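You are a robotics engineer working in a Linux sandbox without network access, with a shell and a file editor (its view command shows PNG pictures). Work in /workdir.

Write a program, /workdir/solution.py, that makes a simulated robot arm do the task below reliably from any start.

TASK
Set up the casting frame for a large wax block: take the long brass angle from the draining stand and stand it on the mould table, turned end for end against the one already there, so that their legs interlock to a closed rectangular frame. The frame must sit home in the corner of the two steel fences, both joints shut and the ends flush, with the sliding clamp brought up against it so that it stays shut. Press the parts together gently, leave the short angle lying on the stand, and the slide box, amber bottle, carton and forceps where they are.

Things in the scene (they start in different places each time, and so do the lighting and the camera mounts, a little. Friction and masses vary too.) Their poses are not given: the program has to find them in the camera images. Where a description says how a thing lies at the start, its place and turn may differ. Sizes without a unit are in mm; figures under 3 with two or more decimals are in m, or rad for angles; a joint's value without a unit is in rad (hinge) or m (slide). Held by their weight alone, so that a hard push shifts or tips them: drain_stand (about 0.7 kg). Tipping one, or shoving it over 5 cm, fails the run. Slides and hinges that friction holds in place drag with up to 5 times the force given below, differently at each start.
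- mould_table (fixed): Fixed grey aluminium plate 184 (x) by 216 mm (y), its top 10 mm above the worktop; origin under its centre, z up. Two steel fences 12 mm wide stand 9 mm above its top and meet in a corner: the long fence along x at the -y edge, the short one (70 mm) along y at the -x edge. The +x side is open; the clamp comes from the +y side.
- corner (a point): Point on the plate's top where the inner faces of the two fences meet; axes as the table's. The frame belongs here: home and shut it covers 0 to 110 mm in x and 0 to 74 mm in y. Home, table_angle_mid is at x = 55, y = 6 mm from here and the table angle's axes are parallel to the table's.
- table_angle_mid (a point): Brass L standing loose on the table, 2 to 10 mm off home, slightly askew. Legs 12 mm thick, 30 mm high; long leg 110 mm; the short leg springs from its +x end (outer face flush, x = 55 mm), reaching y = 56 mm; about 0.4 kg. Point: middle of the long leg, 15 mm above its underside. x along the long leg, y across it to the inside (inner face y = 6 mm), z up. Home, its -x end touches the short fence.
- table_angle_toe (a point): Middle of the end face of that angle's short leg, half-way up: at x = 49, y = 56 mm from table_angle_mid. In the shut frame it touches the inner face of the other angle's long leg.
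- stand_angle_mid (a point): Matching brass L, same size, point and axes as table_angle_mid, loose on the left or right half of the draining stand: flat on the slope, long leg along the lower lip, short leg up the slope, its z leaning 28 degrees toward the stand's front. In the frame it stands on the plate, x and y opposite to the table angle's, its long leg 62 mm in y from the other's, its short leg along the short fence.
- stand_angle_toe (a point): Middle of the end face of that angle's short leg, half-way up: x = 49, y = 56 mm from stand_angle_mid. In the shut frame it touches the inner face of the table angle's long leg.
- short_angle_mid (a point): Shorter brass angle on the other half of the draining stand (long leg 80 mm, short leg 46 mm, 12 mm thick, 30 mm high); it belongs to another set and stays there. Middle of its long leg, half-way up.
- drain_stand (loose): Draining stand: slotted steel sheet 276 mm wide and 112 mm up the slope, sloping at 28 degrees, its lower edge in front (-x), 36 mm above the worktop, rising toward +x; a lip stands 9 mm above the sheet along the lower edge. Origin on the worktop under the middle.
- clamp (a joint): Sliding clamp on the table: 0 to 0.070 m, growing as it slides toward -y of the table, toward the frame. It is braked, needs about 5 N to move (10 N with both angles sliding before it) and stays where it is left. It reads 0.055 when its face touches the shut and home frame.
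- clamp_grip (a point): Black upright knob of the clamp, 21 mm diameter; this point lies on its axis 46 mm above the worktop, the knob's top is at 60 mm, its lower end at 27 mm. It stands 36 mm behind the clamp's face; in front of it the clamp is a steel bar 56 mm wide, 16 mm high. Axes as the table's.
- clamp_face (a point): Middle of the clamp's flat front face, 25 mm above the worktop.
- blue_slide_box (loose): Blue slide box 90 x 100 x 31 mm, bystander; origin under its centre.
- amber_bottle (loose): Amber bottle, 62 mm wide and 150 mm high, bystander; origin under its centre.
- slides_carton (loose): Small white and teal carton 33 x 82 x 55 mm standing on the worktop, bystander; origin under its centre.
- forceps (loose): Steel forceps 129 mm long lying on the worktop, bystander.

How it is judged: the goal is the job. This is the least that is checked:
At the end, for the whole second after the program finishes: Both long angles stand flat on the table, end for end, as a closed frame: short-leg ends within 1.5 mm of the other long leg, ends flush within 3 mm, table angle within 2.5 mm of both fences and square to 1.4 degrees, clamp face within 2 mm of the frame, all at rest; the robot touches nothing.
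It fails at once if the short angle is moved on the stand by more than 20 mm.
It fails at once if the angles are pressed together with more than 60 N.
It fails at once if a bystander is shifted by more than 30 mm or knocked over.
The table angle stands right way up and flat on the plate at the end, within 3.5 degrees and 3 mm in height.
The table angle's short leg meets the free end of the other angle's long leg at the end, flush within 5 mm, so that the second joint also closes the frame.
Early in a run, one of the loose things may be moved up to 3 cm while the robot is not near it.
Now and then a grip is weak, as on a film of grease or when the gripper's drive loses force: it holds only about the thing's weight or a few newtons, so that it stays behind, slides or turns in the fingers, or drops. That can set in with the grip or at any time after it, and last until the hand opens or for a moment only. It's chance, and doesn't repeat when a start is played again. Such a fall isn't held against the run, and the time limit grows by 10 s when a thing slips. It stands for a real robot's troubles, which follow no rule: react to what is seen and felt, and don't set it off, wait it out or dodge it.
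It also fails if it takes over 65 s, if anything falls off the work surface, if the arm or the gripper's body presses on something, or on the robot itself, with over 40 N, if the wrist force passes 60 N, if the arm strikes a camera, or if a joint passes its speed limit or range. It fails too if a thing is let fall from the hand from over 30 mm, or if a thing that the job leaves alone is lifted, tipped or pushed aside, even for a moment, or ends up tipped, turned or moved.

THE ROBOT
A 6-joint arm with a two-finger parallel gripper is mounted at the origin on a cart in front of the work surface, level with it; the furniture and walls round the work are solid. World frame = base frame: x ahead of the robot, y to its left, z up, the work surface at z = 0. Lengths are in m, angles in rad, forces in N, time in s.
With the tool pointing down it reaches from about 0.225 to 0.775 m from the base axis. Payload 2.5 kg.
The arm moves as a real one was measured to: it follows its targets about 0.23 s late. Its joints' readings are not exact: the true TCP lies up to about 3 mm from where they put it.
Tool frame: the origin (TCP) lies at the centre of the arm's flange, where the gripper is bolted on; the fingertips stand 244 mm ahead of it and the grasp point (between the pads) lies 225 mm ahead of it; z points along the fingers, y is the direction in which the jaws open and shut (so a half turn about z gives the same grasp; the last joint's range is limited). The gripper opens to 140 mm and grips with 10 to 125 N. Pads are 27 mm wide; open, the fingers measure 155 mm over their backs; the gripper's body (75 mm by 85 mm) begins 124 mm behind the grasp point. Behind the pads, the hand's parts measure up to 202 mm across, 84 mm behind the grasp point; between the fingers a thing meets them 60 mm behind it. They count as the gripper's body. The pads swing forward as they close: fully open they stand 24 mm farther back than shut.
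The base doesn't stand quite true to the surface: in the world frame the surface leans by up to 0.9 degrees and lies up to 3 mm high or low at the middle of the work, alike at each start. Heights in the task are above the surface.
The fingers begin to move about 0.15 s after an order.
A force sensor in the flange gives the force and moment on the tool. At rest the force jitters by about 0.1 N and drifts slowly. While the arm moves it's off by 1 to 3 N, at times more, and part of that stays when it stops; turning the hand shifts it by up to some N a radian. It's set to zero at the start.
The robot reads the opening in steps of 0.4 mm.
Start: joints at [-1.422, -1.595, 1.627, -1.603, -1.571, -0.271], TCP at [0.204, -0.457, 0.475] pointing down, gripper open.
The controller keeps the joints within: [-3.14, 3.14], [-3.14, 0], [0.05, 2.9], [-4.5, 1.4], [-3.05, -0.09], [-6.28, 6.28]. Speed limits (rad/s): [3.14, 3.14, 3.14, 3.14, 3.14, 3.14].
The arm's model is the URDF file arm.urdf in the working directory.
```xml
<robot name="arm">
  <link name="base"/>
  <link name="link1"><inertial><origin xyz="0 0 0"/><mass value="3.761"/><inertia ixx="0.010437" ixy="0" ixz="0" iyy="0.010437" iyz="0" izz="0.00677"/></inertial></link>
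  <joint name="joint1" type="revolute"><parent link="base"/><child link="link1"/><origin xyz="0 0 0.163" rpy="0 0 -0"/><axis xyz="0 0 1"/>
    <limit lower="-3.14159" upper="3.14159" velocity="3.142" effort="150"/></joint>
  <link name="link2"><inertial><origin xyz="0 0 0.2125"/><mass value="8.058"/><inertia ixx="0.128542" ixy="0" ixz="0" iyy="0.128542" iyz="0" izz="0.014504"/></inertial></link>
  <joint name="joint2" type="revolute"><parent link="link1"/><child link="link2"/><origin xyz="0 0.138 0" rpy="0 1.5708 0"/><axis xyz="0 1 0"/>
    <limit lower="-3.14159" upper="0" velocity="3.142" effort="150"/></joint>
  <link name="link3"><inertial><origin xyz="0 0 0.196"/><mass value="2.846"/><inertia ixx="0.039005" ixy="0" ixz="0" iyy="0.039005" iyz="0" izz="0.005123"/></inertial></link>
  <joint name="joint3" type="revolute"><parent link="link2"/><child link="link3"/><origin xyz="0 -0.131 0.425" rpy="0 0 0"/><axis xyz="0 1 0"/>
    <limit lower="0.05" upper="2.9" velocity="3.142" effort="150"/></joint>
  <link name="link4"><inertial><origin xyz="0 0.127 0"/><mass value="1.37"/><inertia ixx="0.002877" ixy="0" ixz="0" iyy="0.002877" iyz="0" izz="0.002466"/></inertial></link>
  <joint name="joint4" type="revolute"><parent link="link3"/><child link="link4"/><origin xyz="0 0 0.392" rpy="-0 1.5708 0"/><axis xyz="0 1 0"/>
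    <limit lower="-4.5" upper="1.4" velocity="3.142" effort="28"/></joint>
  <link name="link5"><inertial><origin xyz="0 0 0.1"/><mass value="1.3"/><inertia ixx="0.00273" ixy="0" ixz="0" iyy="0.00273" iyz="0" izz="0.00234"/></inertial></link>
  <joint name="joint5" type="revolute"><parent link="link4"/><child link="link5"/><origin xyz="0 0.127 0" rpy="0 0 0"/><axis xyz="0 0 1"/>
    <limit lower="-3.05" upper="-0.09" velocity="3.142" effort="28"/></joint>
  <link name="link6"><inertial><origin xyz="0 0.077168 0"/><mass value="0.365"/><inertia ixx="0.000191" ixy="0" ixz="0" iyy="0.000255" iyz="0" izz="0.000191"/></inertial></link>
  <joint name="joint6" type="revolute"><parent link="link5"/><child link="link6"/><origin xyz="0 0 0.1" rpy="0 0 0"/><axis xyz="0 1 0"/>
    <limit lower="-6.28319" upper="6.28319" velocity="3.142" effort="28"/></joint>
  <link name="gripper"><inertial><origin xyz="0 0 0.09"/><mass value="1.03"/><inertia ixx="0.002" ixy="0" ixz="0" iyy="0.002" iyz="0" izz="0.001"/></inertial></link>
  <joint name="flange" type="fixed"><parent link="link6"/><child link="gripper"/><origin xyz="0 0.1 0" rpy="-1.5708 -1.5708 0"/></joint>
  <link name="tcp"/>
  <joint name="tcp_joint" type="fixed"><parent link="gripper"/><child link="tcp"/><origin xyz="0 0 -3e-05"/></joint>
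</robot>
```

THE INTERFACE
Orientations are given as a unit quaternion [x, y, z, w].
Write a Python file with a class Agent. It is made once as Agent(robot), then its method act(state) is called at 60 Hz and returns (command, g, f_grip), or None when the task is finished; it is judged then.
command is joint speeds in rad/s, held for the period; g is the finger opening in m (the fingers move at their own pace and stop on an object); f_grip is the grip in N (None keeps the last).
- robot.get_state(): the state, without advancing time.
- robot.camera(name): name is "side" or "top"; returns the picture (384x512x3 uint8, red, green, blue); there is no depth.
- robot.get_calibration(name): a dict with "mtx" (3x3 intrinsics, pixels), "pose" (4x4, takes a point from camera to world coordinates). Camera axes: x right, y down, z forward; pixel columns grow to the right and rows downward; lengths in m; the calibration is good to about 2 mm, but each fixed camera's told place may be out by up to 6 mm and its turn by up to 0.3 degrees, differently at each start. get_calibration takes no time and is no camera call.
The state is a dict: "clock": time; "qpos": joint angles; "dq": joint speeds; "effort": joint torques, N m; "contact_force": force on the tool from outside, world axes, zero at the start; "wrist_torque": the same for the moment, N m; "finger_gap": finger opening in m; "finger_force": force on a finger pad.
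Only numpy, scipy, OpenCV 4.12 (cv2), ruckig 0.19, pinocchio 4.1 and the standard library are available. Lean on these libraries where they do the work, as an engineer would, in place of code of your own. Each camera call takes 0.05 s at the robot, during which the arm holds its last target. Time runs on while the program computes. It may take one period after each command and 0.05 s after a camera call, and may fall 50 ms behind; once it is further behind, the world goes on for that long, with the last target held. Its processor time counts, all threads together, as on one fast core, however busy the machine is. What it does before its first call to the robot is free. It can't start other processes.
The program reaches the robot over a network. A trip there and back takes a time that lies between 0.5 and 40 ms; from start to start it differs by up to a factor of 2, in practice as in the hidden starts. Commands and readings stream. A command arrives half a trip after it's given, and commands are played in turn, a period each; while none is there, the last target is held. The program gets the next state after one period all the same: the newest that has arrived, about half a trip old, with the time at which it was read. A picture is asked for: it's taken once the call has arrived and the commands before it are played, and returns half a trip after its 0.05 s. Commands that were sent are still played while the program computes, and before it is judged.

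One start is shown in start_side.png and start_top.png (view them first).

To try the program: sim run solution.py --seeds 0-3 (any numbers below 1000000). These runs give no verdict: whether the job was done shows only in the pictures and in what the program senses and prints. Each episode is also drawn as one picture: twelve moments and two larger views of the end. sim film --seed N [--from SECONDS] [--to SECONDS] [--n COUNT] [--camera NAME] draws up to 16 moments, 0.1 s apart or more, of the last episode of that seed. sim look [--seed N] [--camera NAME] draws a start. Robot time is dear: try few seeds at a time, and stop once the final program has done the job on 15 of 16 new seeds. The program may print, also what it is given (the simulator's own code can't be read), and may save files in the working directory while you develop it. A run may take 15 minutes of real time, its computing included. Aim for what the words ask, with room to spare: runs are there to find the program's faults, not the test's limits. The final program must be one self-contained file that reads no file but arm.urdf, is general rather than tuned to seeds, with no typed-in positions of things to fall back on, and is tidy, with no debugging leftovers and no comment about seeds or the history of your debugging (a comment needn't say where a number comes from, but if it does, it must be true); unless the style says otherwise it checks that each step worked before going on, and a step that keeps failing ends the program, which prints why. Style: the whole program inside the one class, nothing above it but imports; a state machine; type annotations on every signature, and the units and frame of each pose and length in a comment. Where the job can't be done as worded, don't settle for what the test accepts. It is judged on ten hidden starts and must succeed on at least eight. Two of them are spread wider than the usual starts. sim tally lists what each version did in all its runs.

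View /workdir/start_side.png

View /workdir/start_top.png

```bash
cd /workdir; ls -la; sim --help; sim run --help; sim look --help; sim film --help; nproc; python -V; python -c "import matplotlib; print(matplotlib.__version__)"
```

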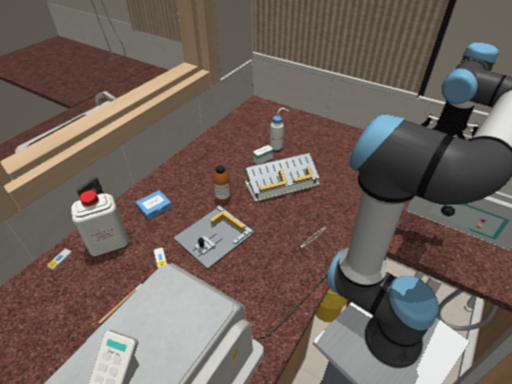

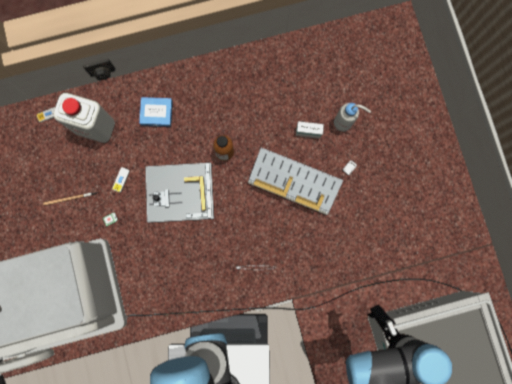

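```text
total 600
drwxr-xr-x  3 agent agent   4096 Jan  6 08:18 .
drwxr-xr-x 23 root  root    4096 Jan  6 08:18 ..
-rw-r--r--  1 agent agent   2853 Jan  1  1970 arm.urdf
drwxr-xr-x  2 agent agent   4096 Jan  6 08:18 pics
-rw-r--r--  1 agent agent 299924 Jan  1  1970 start_side.png
-rw-r--r--  1 agent agent 292597 Jan  1  1970 start_top.png
usage: sim [-h] {run,look,film,tally} ...

positional arguments:
  {run,look,film,tally}

options:
  -h, --help            show this help message and exit
usage: sim run [-h] [--seeds SEEDS] [--film] program

positional arguments:
  program

options:
  -h, --help     show this help message and exit
  --seeds SEEDS
  --film
usage: sim look [-h] [--seed SEED] [--camera CAMERA]

options:
  -h, --help       show this help message and exit
  --seed SEED
  --camera CAMERA
usage: sim film [-h] [--seed SEED] [--from START] [--to STOP] [--n N]
                [--camera CAMERA]

options:
  -h, --help       show this help message and exit
  --seed SEED
  --from START
  --to STOP
  --n N
  --camera CAMERA
4
Python 3.13.15
Traceback (most recent call last):
  File "<string>", line 1, in <module>
    import matplotlib; print(matplotlib.__version__)
    ^^^^^^^^^^^^^^^^^
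ModuleNotFoundError: No module named 'matplotlib'
```

```bash
cd /workdir; ls pics; cat arm.urdf | head -5; sim tally; for s in 1 2 3; do sim look --seed $s; done; ls pics
```

```text
<robot name="arm">
  <link name="base"/>
  <link name="link1"><inertial><origin xyz="0 0 0"/><mass value="3.761"/><inertia ixx="0.010437" ixy="0" ixz="0" iyy="0.010437" iyz="0" izz="0.00677"/></inertial></link>
  <joint name="joint1" type="revolute"><parent link="base"/><child link="link1"/><origin xyz="0 0 0.163" rpy="0 0 -0"/><axis xyz="0 0 1"/>
    <limit lower="-3.14159" upper="3.14159" velocity="3.142" effort="150"/></joint>
no runs yet
picture: /workdir/pics/look_1.png
picture: /workdir/pics/look_2.png
picture: /workdir/pics/look_3.png
look_1.png
look_2.png
look_3.png
```

View /workdir/pics/look_1.png

View /workdir/pics/look_2.png

View /workdir/pics/look_3.png

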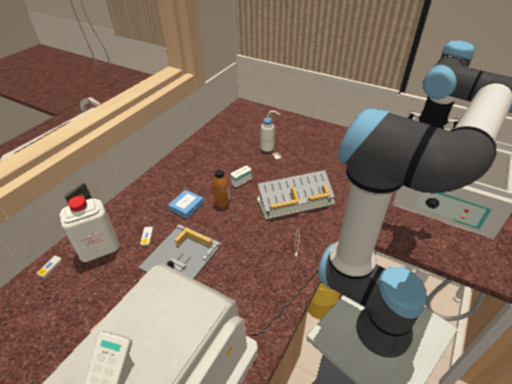

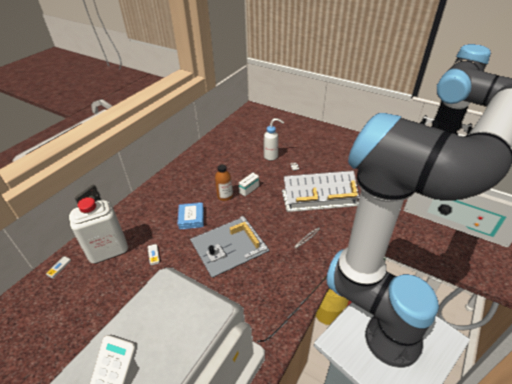

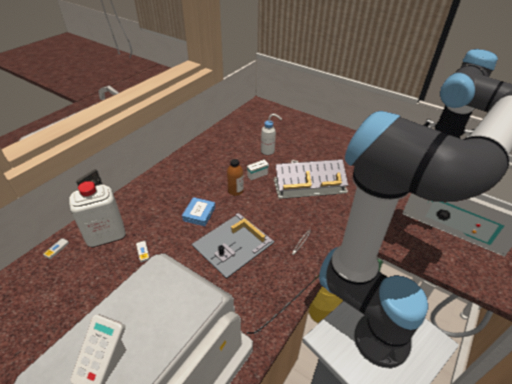

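```bash
cd /workdir; mkdir -p dev data; cat > dev/capture.py <<'E'
import numpy as np, pickle, time, os
class Agent:
    def __init__(self, robot):
        self.r=robot
    def act(self, s):
        r=self.r
        d={'state':s}
        for c in ('top','side'):
            d[c]=[r.camera(c) for _ in range(2)]
            d[c+'_cal']=r.get_calibration(c)
        print(s); print(d['top_cal'], d['side_cal'])
        k=int(np.sum(d['top_cal']['pose']*1e6))%1000000
        pickle.dump(d,open('/workdir/data/cap_%d.pkl'%k,'wb'))
        print('KEY',k)
        return None
E
time sim run dev/capture.py --seeds 0-1; ls data pics
```

```text
seed 0: ran (1.64 s)
  peaks (forces smoothed over 0.04 s; joint_speed as a share of its limit): {'wrist_N': 0.02, 'joint_speed': 0.0}
  printed:
    {'clock': 0.0, 'qpos': array([-1.422324, -1.594512,  1.627248, -1.603488, -1.5708  , -0.271368]), 'dq': array([ 0.00102082, -0.00013383, -0.00129433, -0.00038119, -0.00069996,
           -0.0003184 ]), 'effort': array([ 1.66923507e-01, -2.28359063e+01, -2.36751327e+01, -2.64164673e+00,
           -1.88657074e-03,  9.66548758e-03]), 'contact_force': array([0., 0., 0.]), 'wrist_torque': array([-3.55651279e-05, -5.00412712e-04,  3.02704854e-04]), 'finger_force': 0.0, 'finger_gap': 0.140049}
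    {'mtx': array([[495.60758049,   0.        , 248.43526075],
           [  0.        , 495.60758049, 195.90446409],
           [  0.        ,   0.        ,   1.        ]]), 'pose': array([[ 0.00263104, -0.99199919,  0.12621683,  0.42735579],
           [-0.999926  , -0.004109  , -0.01145078, -0.05371234],
           [ 0.01187779, -0.12617736, -0.99193659,  1.61570992],
           [ 0.        ,  0.        ,  0.        ,  1.        ]])} {'mtx': array([[360.33590435,   0.        , 258.0694515 ],
           [  0.        , 360.33590435, 195.37134829],
           [  0.        ,   0.        ,   1.        ]]), 'pose': array([[-0.70069642, -0.46845381,  0.53812225, -0.11163257],
           [-0.71342465,  0.46751112, -0.52197568,  0.59285547],
           [-0.00705664, -0.74965617, -0.66178987,  0.95183977],
           [ 0.        ,  0.        ,  0.        ,  1.        ]])}
    KEY 4480
seed 1: ran (1.64 s)
  peaks (forces smoothed over 0.04 s; joint_speed as a share of its limit): {'wrist_N': 0.02, 'joint_speed': 0.0}
  printed:
    {'clock': 0.0, 'qpos': array([-1.4223  , -1.594488,  1.627212, -1.603524, -1.570788, -0.271284]), 'dq': array([ 1.67116153e-04,  4.67967924e-04, -1.11225256e-03,  8.12322345e-05,
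            1.67563407e-03,  7.58781054e-04]), 'effort': array([ 1.72166449e-01, -2.28676103e+01, -2.36631665e+01, -2.63805621e+00,
            2.48302980e-02,  2.25092631e-02]), 'contact_force': array([0., 0., 0.]), 'wrist_torque': array([0.00580007, 0.00386649, 0.00218553]), 'finger_force': 0.0, 'finger_gap': 0.140049}
    {'mtx': array([[495.60758049,   0.        , 248.43526075],
           [  0.        , 495.60758049, 195.90446409],
           [  0.        ,   0.        ,   1.        ]]), 'pose': array([[-0.01924363, -0.99423517,  0.10548035,  0.42714349],
           [-0.99972813,  0.01774532, -0.01512491, -0.06444797],
           [ 0.01316594, -0.10574273, -0.99430636,  1.6113345 ],
           [ 0.        ,  0.        ,  0.        ,  1.        ]])} {'mtx': array([[360.33590435,   0.        , 258.0694515 ],
           [  0.        , 360.33590435, 195.37134829],
           [  0.        ,   0.        ,   1.        ]]), 'pose': array([[-7.13526762e-01, -4.73954362e-01,  5.15991107e-01,
            -9.41103247e-02],
           [-7.00627973e-01,  4.82738263e-01, -5.25437163e-01,
             5.98082913e-01],
           [-5.54153077e-05, -7.36431281e-01, -6.76512354e-01,
             9.75035829e-01],
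           [ 0.00000000e+00,  0.00000000e+00,  0.00000000e+00,
             1.00000000e+00]])}
    KEY 982041
2 run
data:
cap_4480.pkl
cap_982041.pkl

pics:
look_1.png
look_2.png
look_3.png

real	0m5.887s
user	0m0.034s
sys	0m0.009s
```

```bash
cd /workdir; sim run dev/capture.py --seeds 2-15 > data/cap.log; grep -E "^seed|KEY" data/cap.log | paste - -; 
python - <<'E'
import re,os
t=open('/workdir/data/cap.log').read()
m=dict(zip(re.findall(r'seed (\d+)',t),re.findall(r'KEY (\d+)',t)))
m['0']='4480';m['1']='982041'
for s,k in m.items(): os.rename(f'/workdir/data/cap_{k}.pkl',f'/workdir/data/s{s}.pkl')
E
cat > dev/mont.py <<'E'
import pickle,cv2,numpy as np
ims=[]
for s in range(16):
    d=pickle.load(open(f'data/s{s}.pkl','rb'))
    ims.append(cv2.resize(d['top'][0][90:290,90:400,::-1],None,fx=1.5,fy=1.5,interpolation=cv2.INTER_CUBIC))
    if s<3: print((d['top'][0].astype(float)-d['top'][1]).std())
cv2.imwrite('pics/m.png',np.vstack([np.hstack(ims[i*4:i*4+4]) for i in range(4)]))
E
python dev/mont.py
```

View /workdir/pics/m.png

```text
seed 2: ran (1.62 s)	    KEY 993681
seed 3: ran (1.66 s)	    KEY 2075
seed 4: ran (1.66 s)	    KEY 982110
seed 5: ran (1.66 s)	    KEY 989612
seed 6: ran (1.62 s)	    KEY 983441
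seed 7: ran (1.62 s)	    KEY 989192
seed 8: ran (1.66 s)	    KEY 985528
seed 9: ran (1.64 s)	    KEY 985944
seed 10: ran (1.65 s)	    KEY 998017
seed 11: ran (1.62 s)	    KEY 966644
seed 12: ran (1.66 s)	    KEY 995275
seed 13: ran (1.62 s)	    KEY 976544
seed 14: ran (1.66 s)	    KEY 959617
seed 15: ran (1.62 s)	    KEY 951078
1.1271736162623127
1.1614705237692546
1.1298949973861918
```

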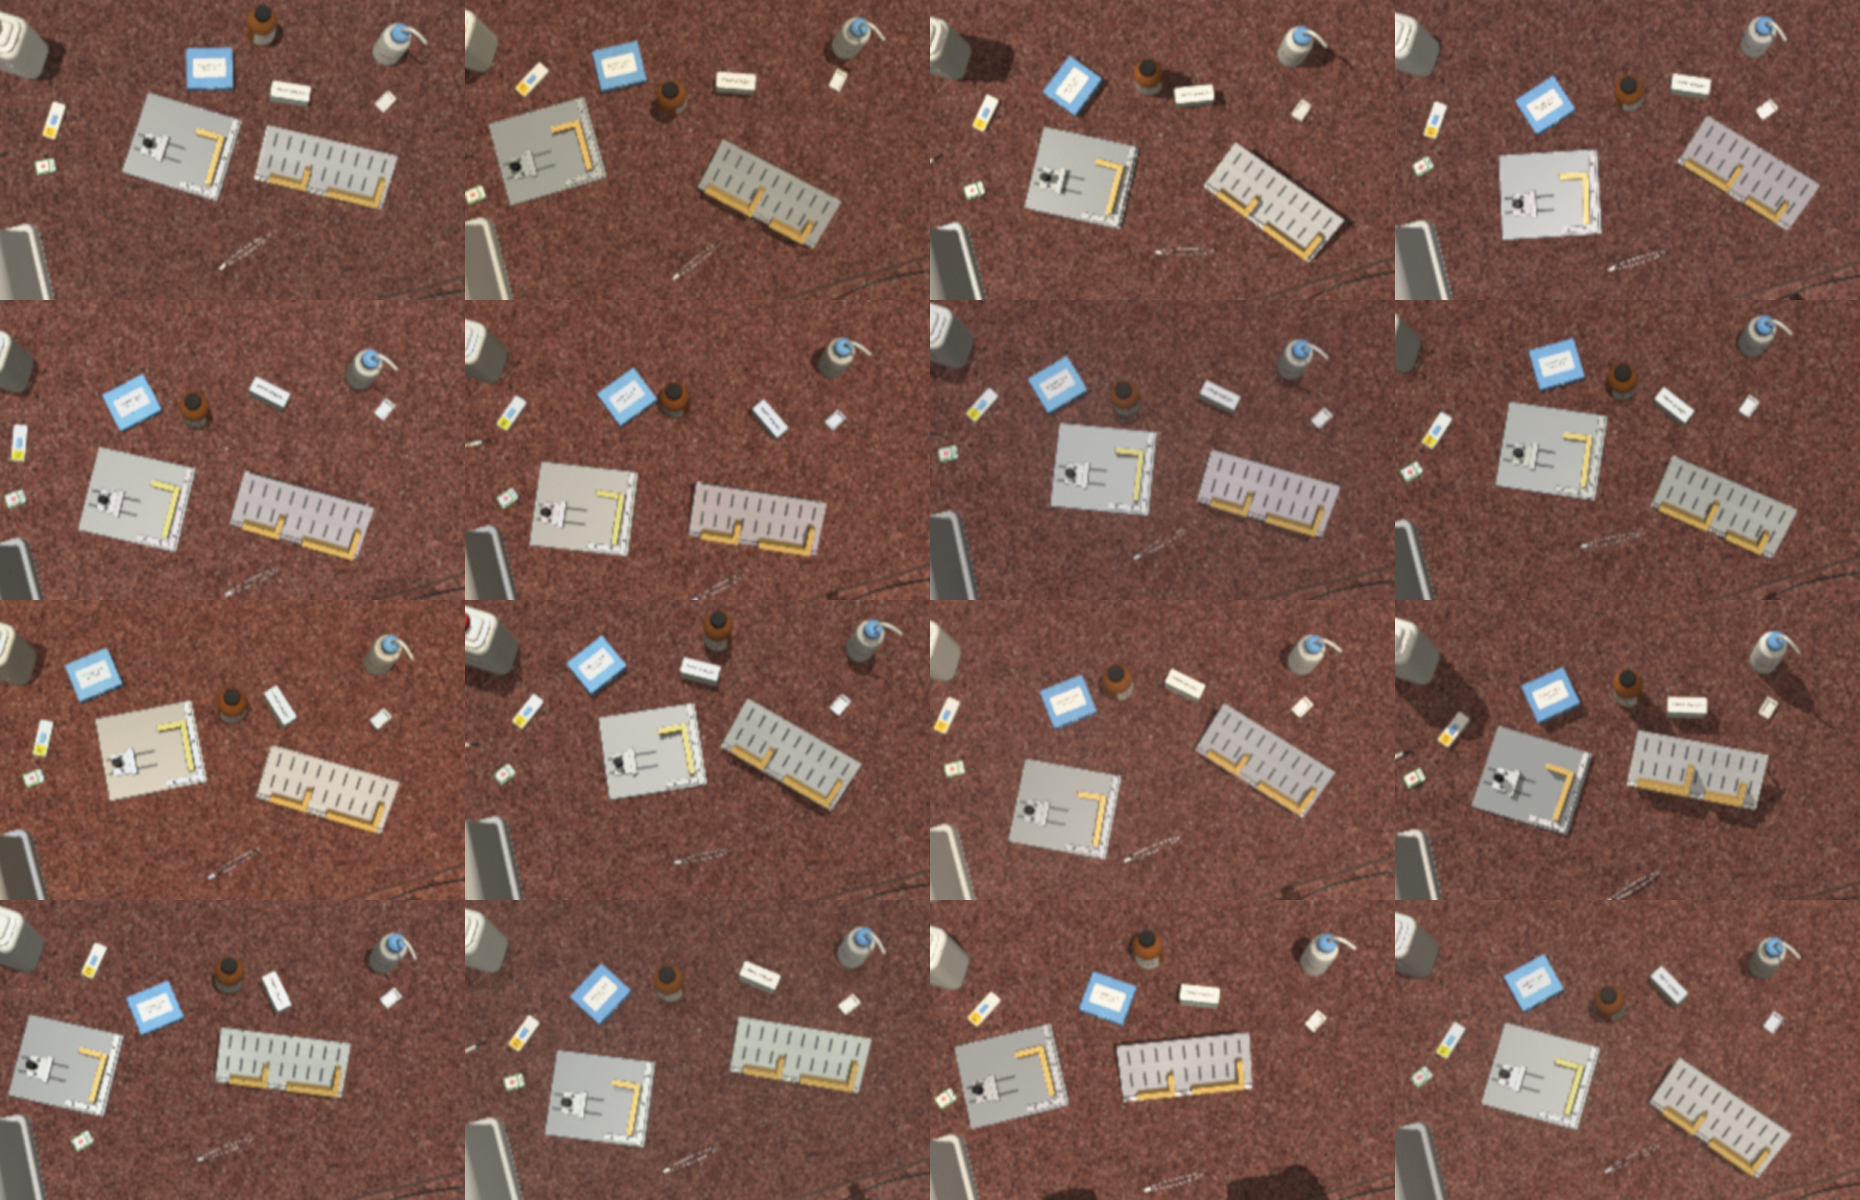

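```bash
cd /workdir; cat > dev/zoom.py <<'E'
import pickle,cv2,numpy as np,sys
def rect(d,c,x0,x1,y0,y1,z,res=0.0004):
    cal=d[c+'_cal'];K=cal['mtx'];T=np.linalg.inv(cal['pose'])
    xs=np.arange(x1,x0,-res);ys=np.arange(y1,y0,-res)
    X,Y=np.meshgrid(xs,ys,indexing='ij')
    P=np.stack([X,Y,np.full_like(X,z)],-1)@T[:3,:3].T+T[:3,3]
    uv=(P@K.T);uv=uv[...,:2]/uv[...,2:]
    im=np.mean(d[c],0).astype(np.uint8)
    return cv2.remap(im[...,::-1].copy(),uv[...,0].astype('f4'),uv[...,1].astype('f4'),cv2.INTER_CUBIC)
d=pickle.load(open('data/s0.pkl','rb'))
a=cv2.resize(d['top'][0][140:240,160:370,::-1],None,fx=8,fy=8,interpolation=cv2.INTER_CUBIC)
b=cv2.resize(d['side'][0][150:280,160:370,::-1],None,fx=8,fy=8,interpolation=cv2.INTER_CUBIC)
cv2.imwrite('pics/z.png',np.vstack([a,b]))
E
python dev/zoom.py
```

View /workdir/pics/z.png

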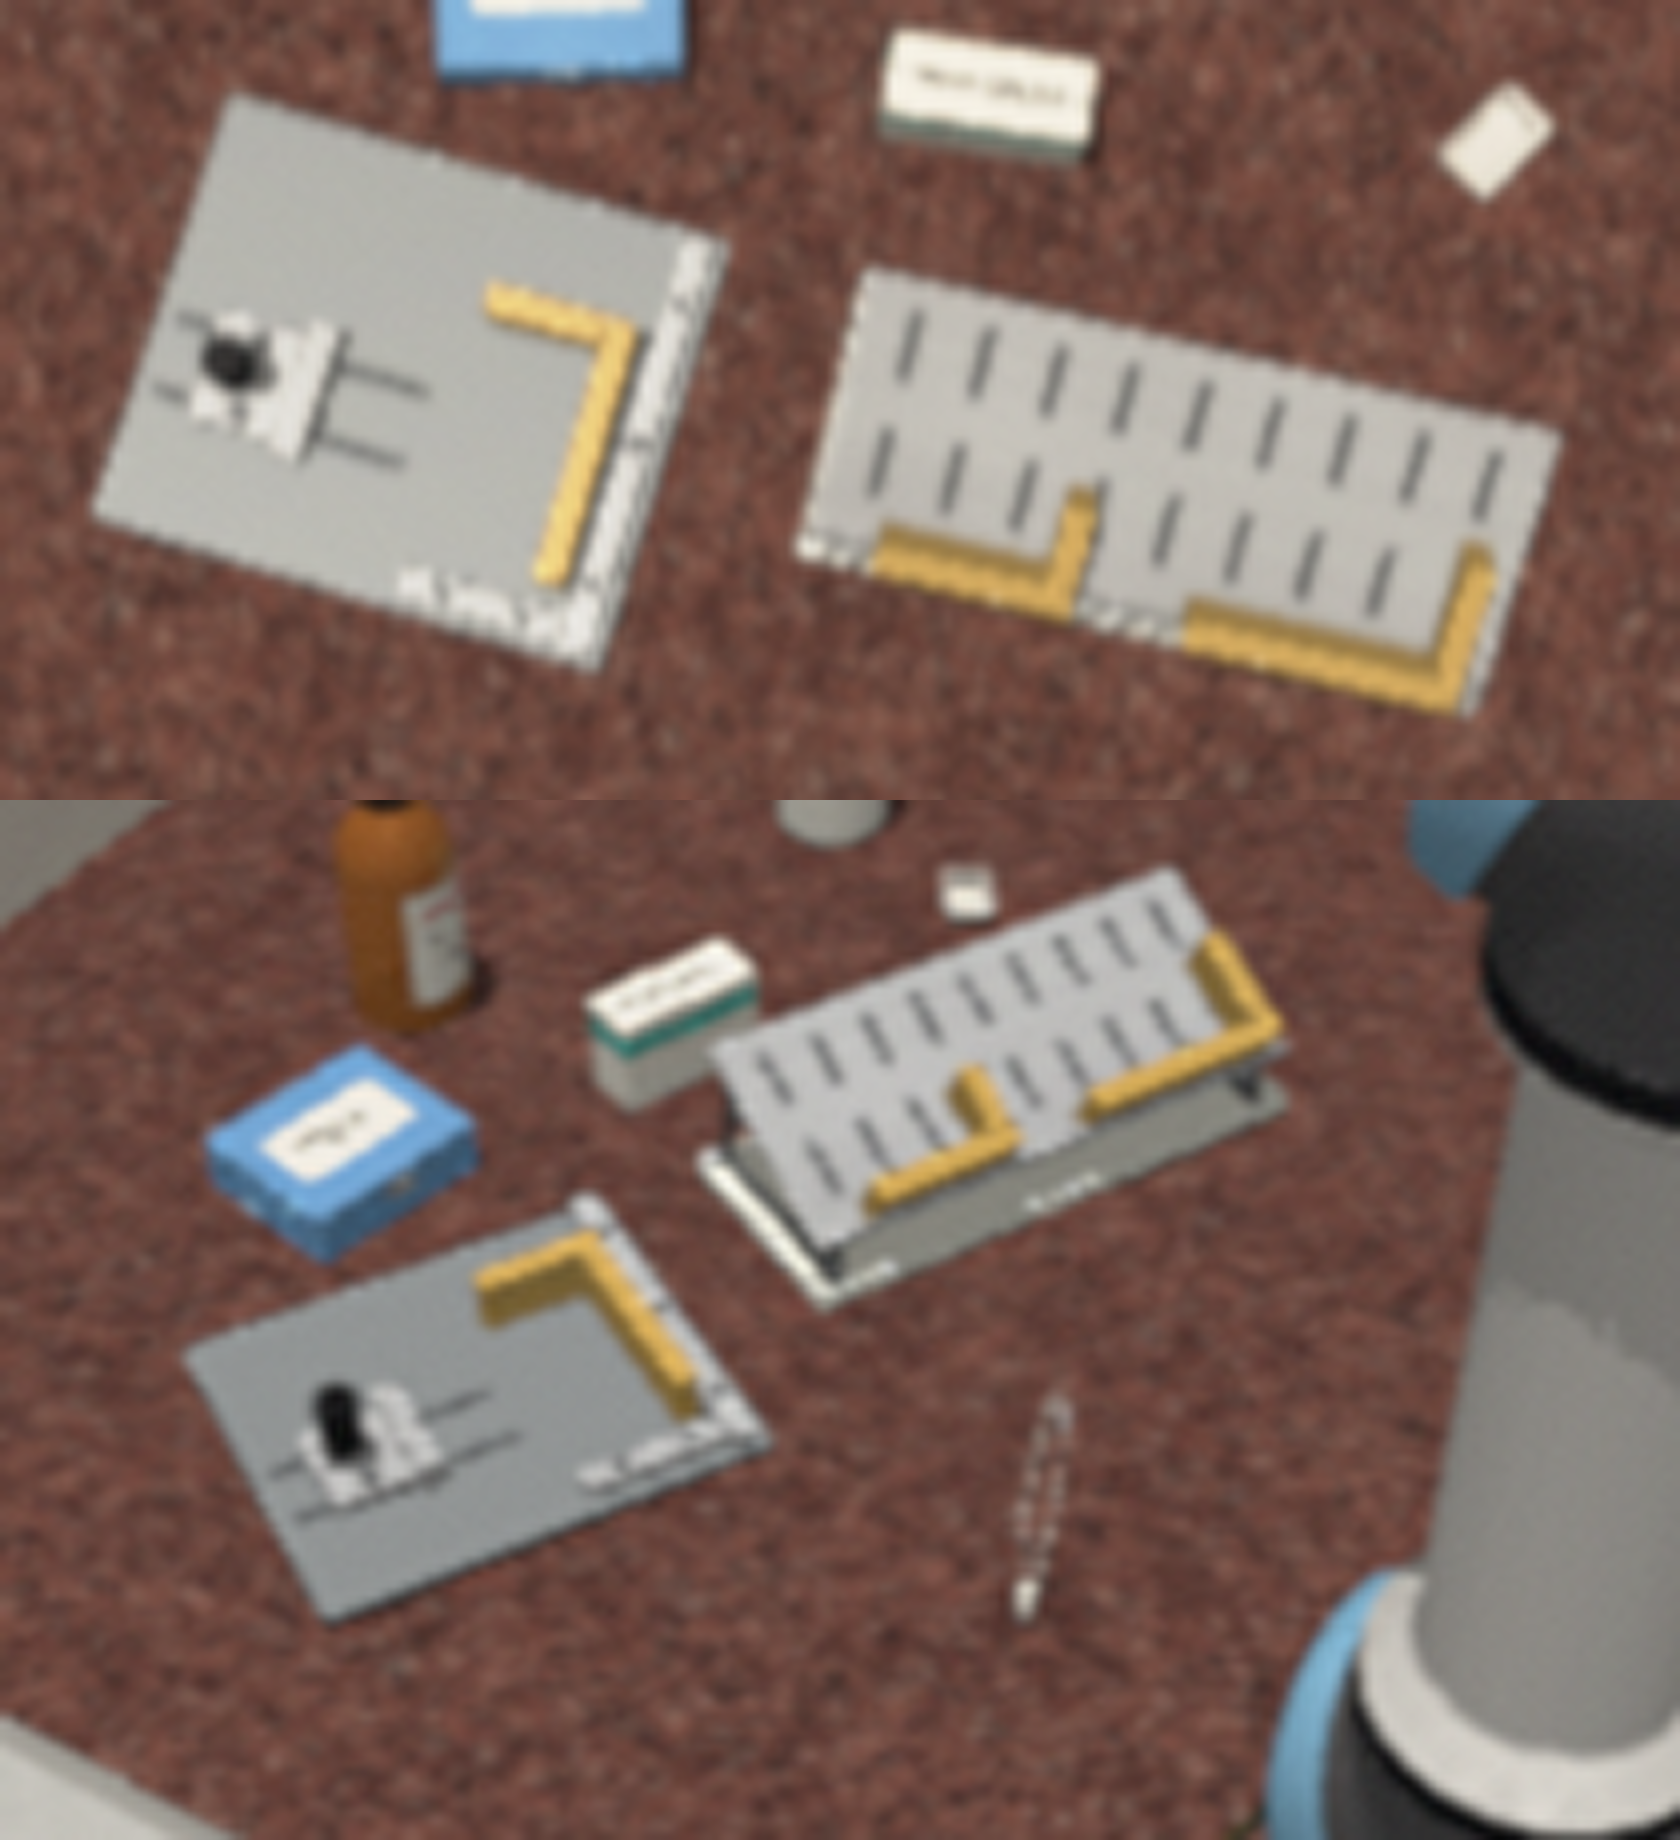

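```bash
cd /workdir; cat > dev/chroma.py <<'E'
import pickle,cv2,numpy as np,sys
rows=[]
for s in (0,4,6,8,11,3):
    d=pickle.load(open(f'data/s{s}.pkl','rb'))
    row=[]
    for c,sl in (('top',np.s_[140:260,130:380]),('side',np.s_[160:280,130:380])):
        im=np.mean(d[c],0)
        roi=im[sl].reshape(-1,3)
        w=np.median(roi,0)
        sat=roi.min(1)/roi.max(1)
        g=np.median(roi[(sat>0.75)&(roi.max(1)>110)&(roi.max(1)<245)],0)
        n=np.cross(g,w);n/=np.linalg.norm(n)
        print(s,c,w,g,n.round(2))
        b=im@n
        row.append(cv2.resize(np.clip(b[sl]*3+60,0,255).astype('u1'),None,fx=3,fy=3,interpolation=cv2.INTER_NEAREST))
    rows.append(np.hstack(row))
cv2.imwrite('pics/z.png',np.vstack(rows))
d=pickle.load(open(f'data/s0.pkl','rb'))
np.set_printoptions(linewidth=200)
print(d['top'][0][183,170:180].T); print(d['top'][0][195,228:250].T)
E
python dev/chroma.py
```

View /workdir/pics/z.png

```text
0 top [112.5  75.5  65. ] [184.  182.5 175.5] [-0.13  0.75 -0.64]
0 side [108.5  73.5  64.5] [140.5 138.5 134.5] [-0.13  0.76 -0.64]
4 top [123.   81.   68.5] [195.  188.  185.5] [-0.18  0.78 -0.6 ]
4 side [112.5  77.5  67.5] [156.5 157.  152.5] [-0.14  0.76 -0.64]
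6 top [109.   73.5  66. ] [181.5 174.  175.5] [-0.15  0.78 -0.61]
6 side [112.   75.   67.5] [157.  157.5 158. ] [-0.13  0.76 -0.63]
8 top [125.5  78.5  63.5] [210. 200. 183.] [-0.13  0.74 -0.66]
8 side [131.   87.5  73. ] [176.5 169.5 158. ] [-0.14  0.75 -0.65]
11 top [110.  73.  63.] [161.5 161.  156.5] [-0.14  0.76 -0.64]
11 side [109.  76.  68.] [154.  149.  143.5] [-0.11  0.75 -0.66]
3 top [111.5  74.   65. ] [184.  177.  172.5] [-0.13  0.76 -0.64]
3 side [108.5  74.5  65. ] [151.  151.5 151. ] [-0.17  0.77 -0.61]
[[104 106 107 105 106 108 115 128 152 180]
 [ 69  70  70  69  70  70  80 101 141 177]
 [ 60  61  60  59  61  60  69  92 133 171]]
[[184 184 190 211 233 239 229 168 115 141 171 155 156 161 159 126 108 111 104 102 108 115]
 [183 183 184 187 204 210 196 141 108 138 168 154 154 159 157 118  80  73  67  66  70  75]
 [177 176 169 144 130 129 120  92  93 134 163 148 149 153 151 113  72  61  59  56  60  63]]
```

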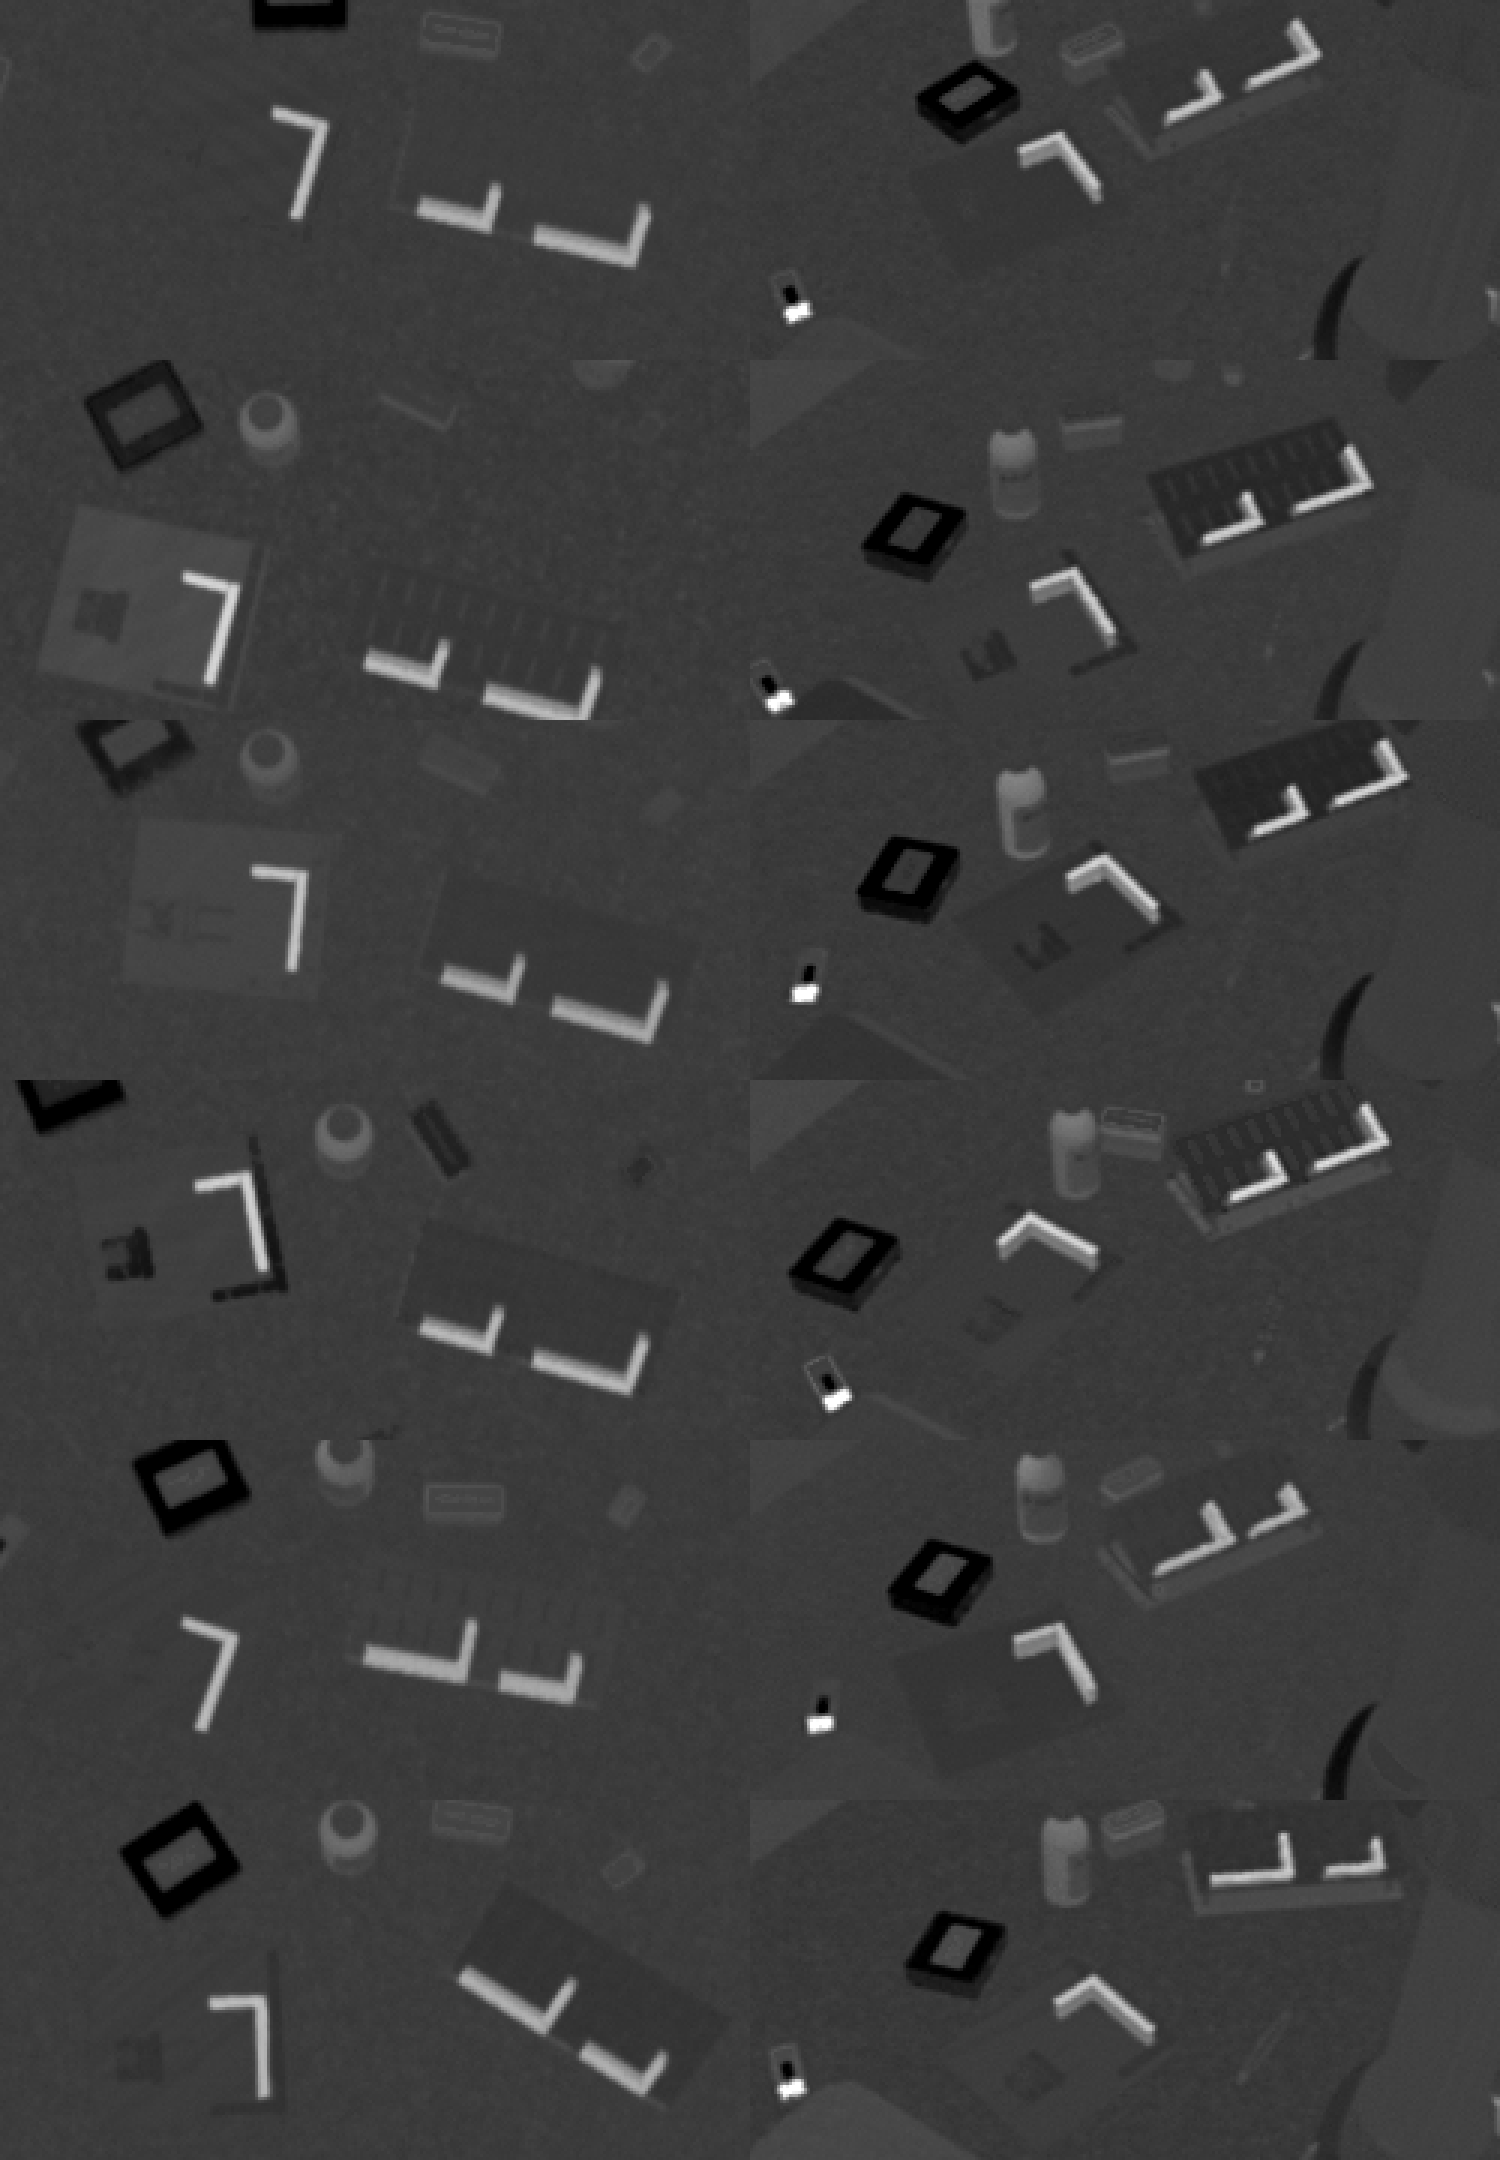

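```bash
cd /workdir; cat > dev/proto.py <<'E'
import pickle,cv2,numpy as np,sys,time
from scipy.spatial.transform import Rotation as Rot
cv2.setNumThreads(1)
def M(p):
    T=np.eye(4);T[:3,:3]=Rot.from_euler('ZYX',p[3:]).as_matrix();T[:3,3]=p[:3];return T
def Lpoly(a,b): return np.array([[-a/2,-.006],[a/2,-.006],[a/2,b-.006],[a/2-.012,b-.006],[a/2-.012,.006],[-a/2,.006]])
def rectp(x0,x1,y0,y1): return np.array([[x0,y0],[x1,y0],[x1,y1],[x0,y1]])
def faces(poly,z0,z1,ch):
    n=len(poly);out=[]
    for i in range(n):
        a,b=poly[i],poly[(i+1)%n]
        out.append((np.array([[*a,z0],[*b,z0],[*b,z1],[*a,z1]]),np.array([b[1]-a[1],a[0]-b[0],0]),ch[i%2],0))
    out.append((np.c_[poly,np.full(n,z1)],np.array([0,0,1.]),ch[2],1))
    return out
S=8
def render(bodies,cal,box,sig=0.6):
    K=cal['mtx'];Ti=np.linalg.inv(cal['pose']);u0,v0,w,h=box
    im=np.zeros((h*S,w*S,3),'u1')
    for fs,T in bodies:
        C=Ti@T;items=[]
        for V,n,ch,cap in fs:
            P=V@C[:3,:3].T+C[:3,3]
            if (C[:3,:3]@n)@P[0]<0: items.append((cap,-np.linalg.norm(P.mean(0)),P,ch))
        for _,_,P,ch in sorted(items,key=lambda t:t[:2]):
            uv=P@K.T;uv=uv[:,:2]/uv[:,2:]
            cv2.fillPoly(im,[np.round(((uv-[u0,v0]+.5)*S-.5)*16).astype('i4')],tuple(255*(k==ch) for k in range(3)),shift=4)
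    return cv2.GaussianBlur(cv2.resize(im,(w,h),interpolation=cv2.INTER_AREA).astype('f4')/255,(0,0),sig)
def proj(cal,P):
    Ti=np.linalg.inv(cal['pose']);uv=(P@Ti[:3,:3].T+Ti[:3,3])@cal['mtx'].T;return uv[...,:2]/uv[...,2:]
def fit(mk,x0,steps,img,cal,scale,sig=0.6,it=8):
    pts=np.vstack([V@T[:3,:3].T+T[:3,3] for fs,T in mk(x0) for V,*_ in fs]);uv=proj(cal,pts)
    lo=np.floor(uv.min(0)-5).astype(int);hi=np.ceil(uv.max(0)+5).astype(int);box=(*lo,*(hi-lo))
    y=img[lo[1]:hi[1],lo[0]:hi[0]].ravel();x=np.array(x0,float);w=np.ones_like(y)
    for i in range(it):
        B=np.c_[render(mk(x),cal,box,sig).reshape(-1,3),np.ones_like(y)]
        a=np.linalg.lstsq(B*w[:,None],y*w,rcond=None)[0];r=y-B@a
        w=1/np.sqrt(1+(r/scale)**2)
        J=np.stack([(render(mk(x+d),cal,box,sig)-render(mk(x-d),cal,box,sig)).reshape(-1,3)@a[:3]/2 for d in np.diag(steps)],1)
        dx=np.linalg.lstsq(np.c_[J,B]*w[:,None],r*w,rcond=None)[0][:len(x)]
        x+=dx*steps
    return x,a,np.sqrt(np.mean(r**2))
def rect(im,cal,T,x0,x1,y0,y1,z,res):
    X,Y=np.meshgrid(np.arange(x0,x1,res),np.arange(y1,y0,-res))
    uv=proj(cal,np.stack([X,Y,np.full_like(X,z)],-1)@T[:3,:3].T+T[:3,3]).astype('f4')
    return cv2.remap(im,uv[...,0],uv[...,1],cv2.INTER_CUBIC)
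if __name__=='__main__':
  acc=[];acc2=[]
  for s in range(16):
    d=pickle.load(open(f'data/s{s}.pkl','rb'));cal=d['top_cal'];im=np.mean(d['top'],0).astype('f4')
    grey=im[...,2]-.58*im[...,0];br=im@np.array([-.14,.76,-.63],'f4')
    g=rect(grey,cal,np.eye(4),.3,.85,-.1,.5,.01,.002);b=rect(br,cal,np.eye(4),.3,.85,-.1,.5,.01,.002)
    m=((g>25)|(b>20))&(b>-12)
    m=cv2.morphologyEx(m.astype('u1'),cv2.MORPH_OPEN,np.ones((5,5)))
    c=max(cv2.findContours(m,cv2.RETR_EXTERNAL,cv2.CHAIN_APPROX_NONE)[0],key=cv2.contourArea)
    (cx,cy),(w,h),an=cv2.minAreaRect(c);yaw=np.radians((-an+45)%90-45)
    x0=[.3+cx*.002,.5-cy*.002,yaw]
    pl=faces(rectp(-.092,.092,-.108,.108),-.01,0,(1,1,0))
    t=time.time()
    x,a,r=fit(lambda x:[(pl,M([x[0],x[1],.01,x[2],0,0]))],x0,np.array([.001,.001,.01]),grey,cal,6)
    T=M([x[0],x[1],.01,x[2],0,0])
    L=faces(Lpoly(.11,.062),-.015,.015,(0,1,2))
    out=[]
    for sig in (.45,.6,.75):
        xa,aa,ra=fit(lambda x:[(L,T@M([x[0],x[1],.015,x[2],0,0]))],[-.015,-.078,0],np.array([.001,.001,.02]),br,cal,6,sig,12);out.append(ra)
    print(s,x.round(4),np.degrees(x[2]).round(1),a.round(),round(r,1),'A',(xa[:2]*1e3).round(1),np.degrees(xa[2]).round(1),aa.round(),np.round(out,2),round(time.time()-t,2))
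    acc.append(rect(im,cal,T,-.11,.11,-.125,.125,.009,.00025))
    acc2.append(rect(im,cal,T,-.11,.11,-.125,.125,.0,.00025))
  o=np.hstack([np.mean(acc,0),np.mean(acc2,0)])
  np.save('data/avg.npy',o)
  o=np.clip((o-60)*1.4,0,255).astype('u1')[...,::-1].copy()
  for k in range(-100,101,20):
    for off in (0,880):
        cv2.putText(o,str(k),(off+int((k+110)*4)-10,15),0,.4,(255,255,255));cv2.line(o,(off+int((k+110)*4),20),(off+int((k+110)*4),40),(255,255,255))
    cv2.putText(o,str(k),(0,int((125-k)*4)),0,.4,(255,255,255));cv2.line(o,(30,int((125-k)*4)),(50,int((125-k)*4)),(255,255,255))
  cv2.imwrite('pics/z.png',o)
E
OMP_NUM_THREADS=1 python dev/proto.py
```

View /workdir/pics/z.png

```text
0 [ 0.6609  0.0504 -0.2936] -16.8 [70. 72.  0. -1.] 20.6 A [-11.3 -78.7] 0.9 [-3.  3. 43.  2.] [1.68 1.19 1.1 ] 0.11
1 [0.6225 0.2482 0.2706] 15.5 [58. 20.  0. -6.] 15.5 A [-15.  -80.2] -0.5 [ 1.  4. 39.  6.] [1.74 1.48 1.4 ] 0.13
2 [ 0.5823  0.1084 -0.2467] -14.1 [71. 12.  0. -3.] 15.4 A [-12.4 -79.6] -2.1 [-4. -6. 44.  3.] [1.76 1.29 1.13] 0.12
3 [0.5369 0.0972 0.0516] 3.0 [79. 67.  0.  1.] 14.4 A [-15.5 -80.1] -1.7 [-8. 11. 43. -1.] [1.94 1.67 1.67] 0.11
4 [ 0.5561  0.1252 -0.2558] -14.7 [ 77. -40.   0.  -3.] 13.0 A [-12.6 -79.8] -1.7 [-13.  -5.  50.   2.] [2.69 2.29 2.19] 0.12
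5 [ 0.5183  0.1747 -0.1313] -7.5 [70.  7.  0. -6.] 12.7 A [-16.3 -80. ] -2.2 [-15. -15.  48.   4.] [2.57 2.22 2.06] 0.12
6 [ 0.5858  0.0469 -0.0696] -4.0 [ 70. 175.   0.   5.] 12.4 A [-10.2 -79.5] -0.9 [-24.   4.  44.  -1.] [1.74 1.2  1.02] 0.1
7 [ 0.6312  0.0675 -0.1603] -9.2 [ 73. 103.   0.  -2.] 13.5 A [-15.4 -78.9] 1.4 [-27.  -1.  43.   2.] [1.98 1.5  1.41] 0.11
8 [0.6511 0.0955 0.1719] 9.9 [ 69.  96.   0. -10.] 17.0 A [-10.7 -80.5] -0.5 [-118.    1.   49.    7.] [3.87 3.7  3.65] 0.11
9 [0.6428 0.0443 0.1658] 9.5 [77. 73.  0. -3.] 13.4 A [-12.2 -77.5] 2.0 [-123.    4.   44.    3.] [1.77 1.33 1.38] 0.12
10 [ 0.5125  0.124  -0.2117] -12.1 [ 64. -20.   0.   1.] 13.4 A [-13.2 -81.2] 1.6 [-10. -10.  42.   2.] [2.14 1.75 1.69] 0.1
11 [ 0.585   0.1355 -0.2818] -16.1 [ 64. -19.   0.  -1.] 16.4 A [-15.9 -78.2] -1.8 [ 3. -2. 41.  1.] [1.52 1.15 0.94] 0.11
12 [ 0.5991  0.2891 -0.1943] -11.1 [75.  6.  0. -0.] 16.9 A [-14.5 -80.9] -1.9 [ 4. -9. 45.  1.] [1.94 1.39 1.33] 0.12
13 [ 0.5273  0.1481 -0.1443] -8.3 [69.  8.  0.  5.] 13.9 A [-16.4 -78.2] -2.4 [ -3. -12.  41.   2.] [1.91 1.57 1.51] 0.11
14 [0.6055 0.2615 0.2211] 12.7 [66. 33.  0. -3.] 17.0 A [-12.  -79.9] 0.9 [ 2. 12. 45.  2.] [1.66 1.22 1.12] 0.12
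15 [ 0.5828  0.1245 -0.2705] -15.5 [69. 22.  0.  2.] 11.7 A [-12.7 -81.5] -0.7 [-8. -3. 46.  2.] [1.98 1.56 1.37] 0.11
```

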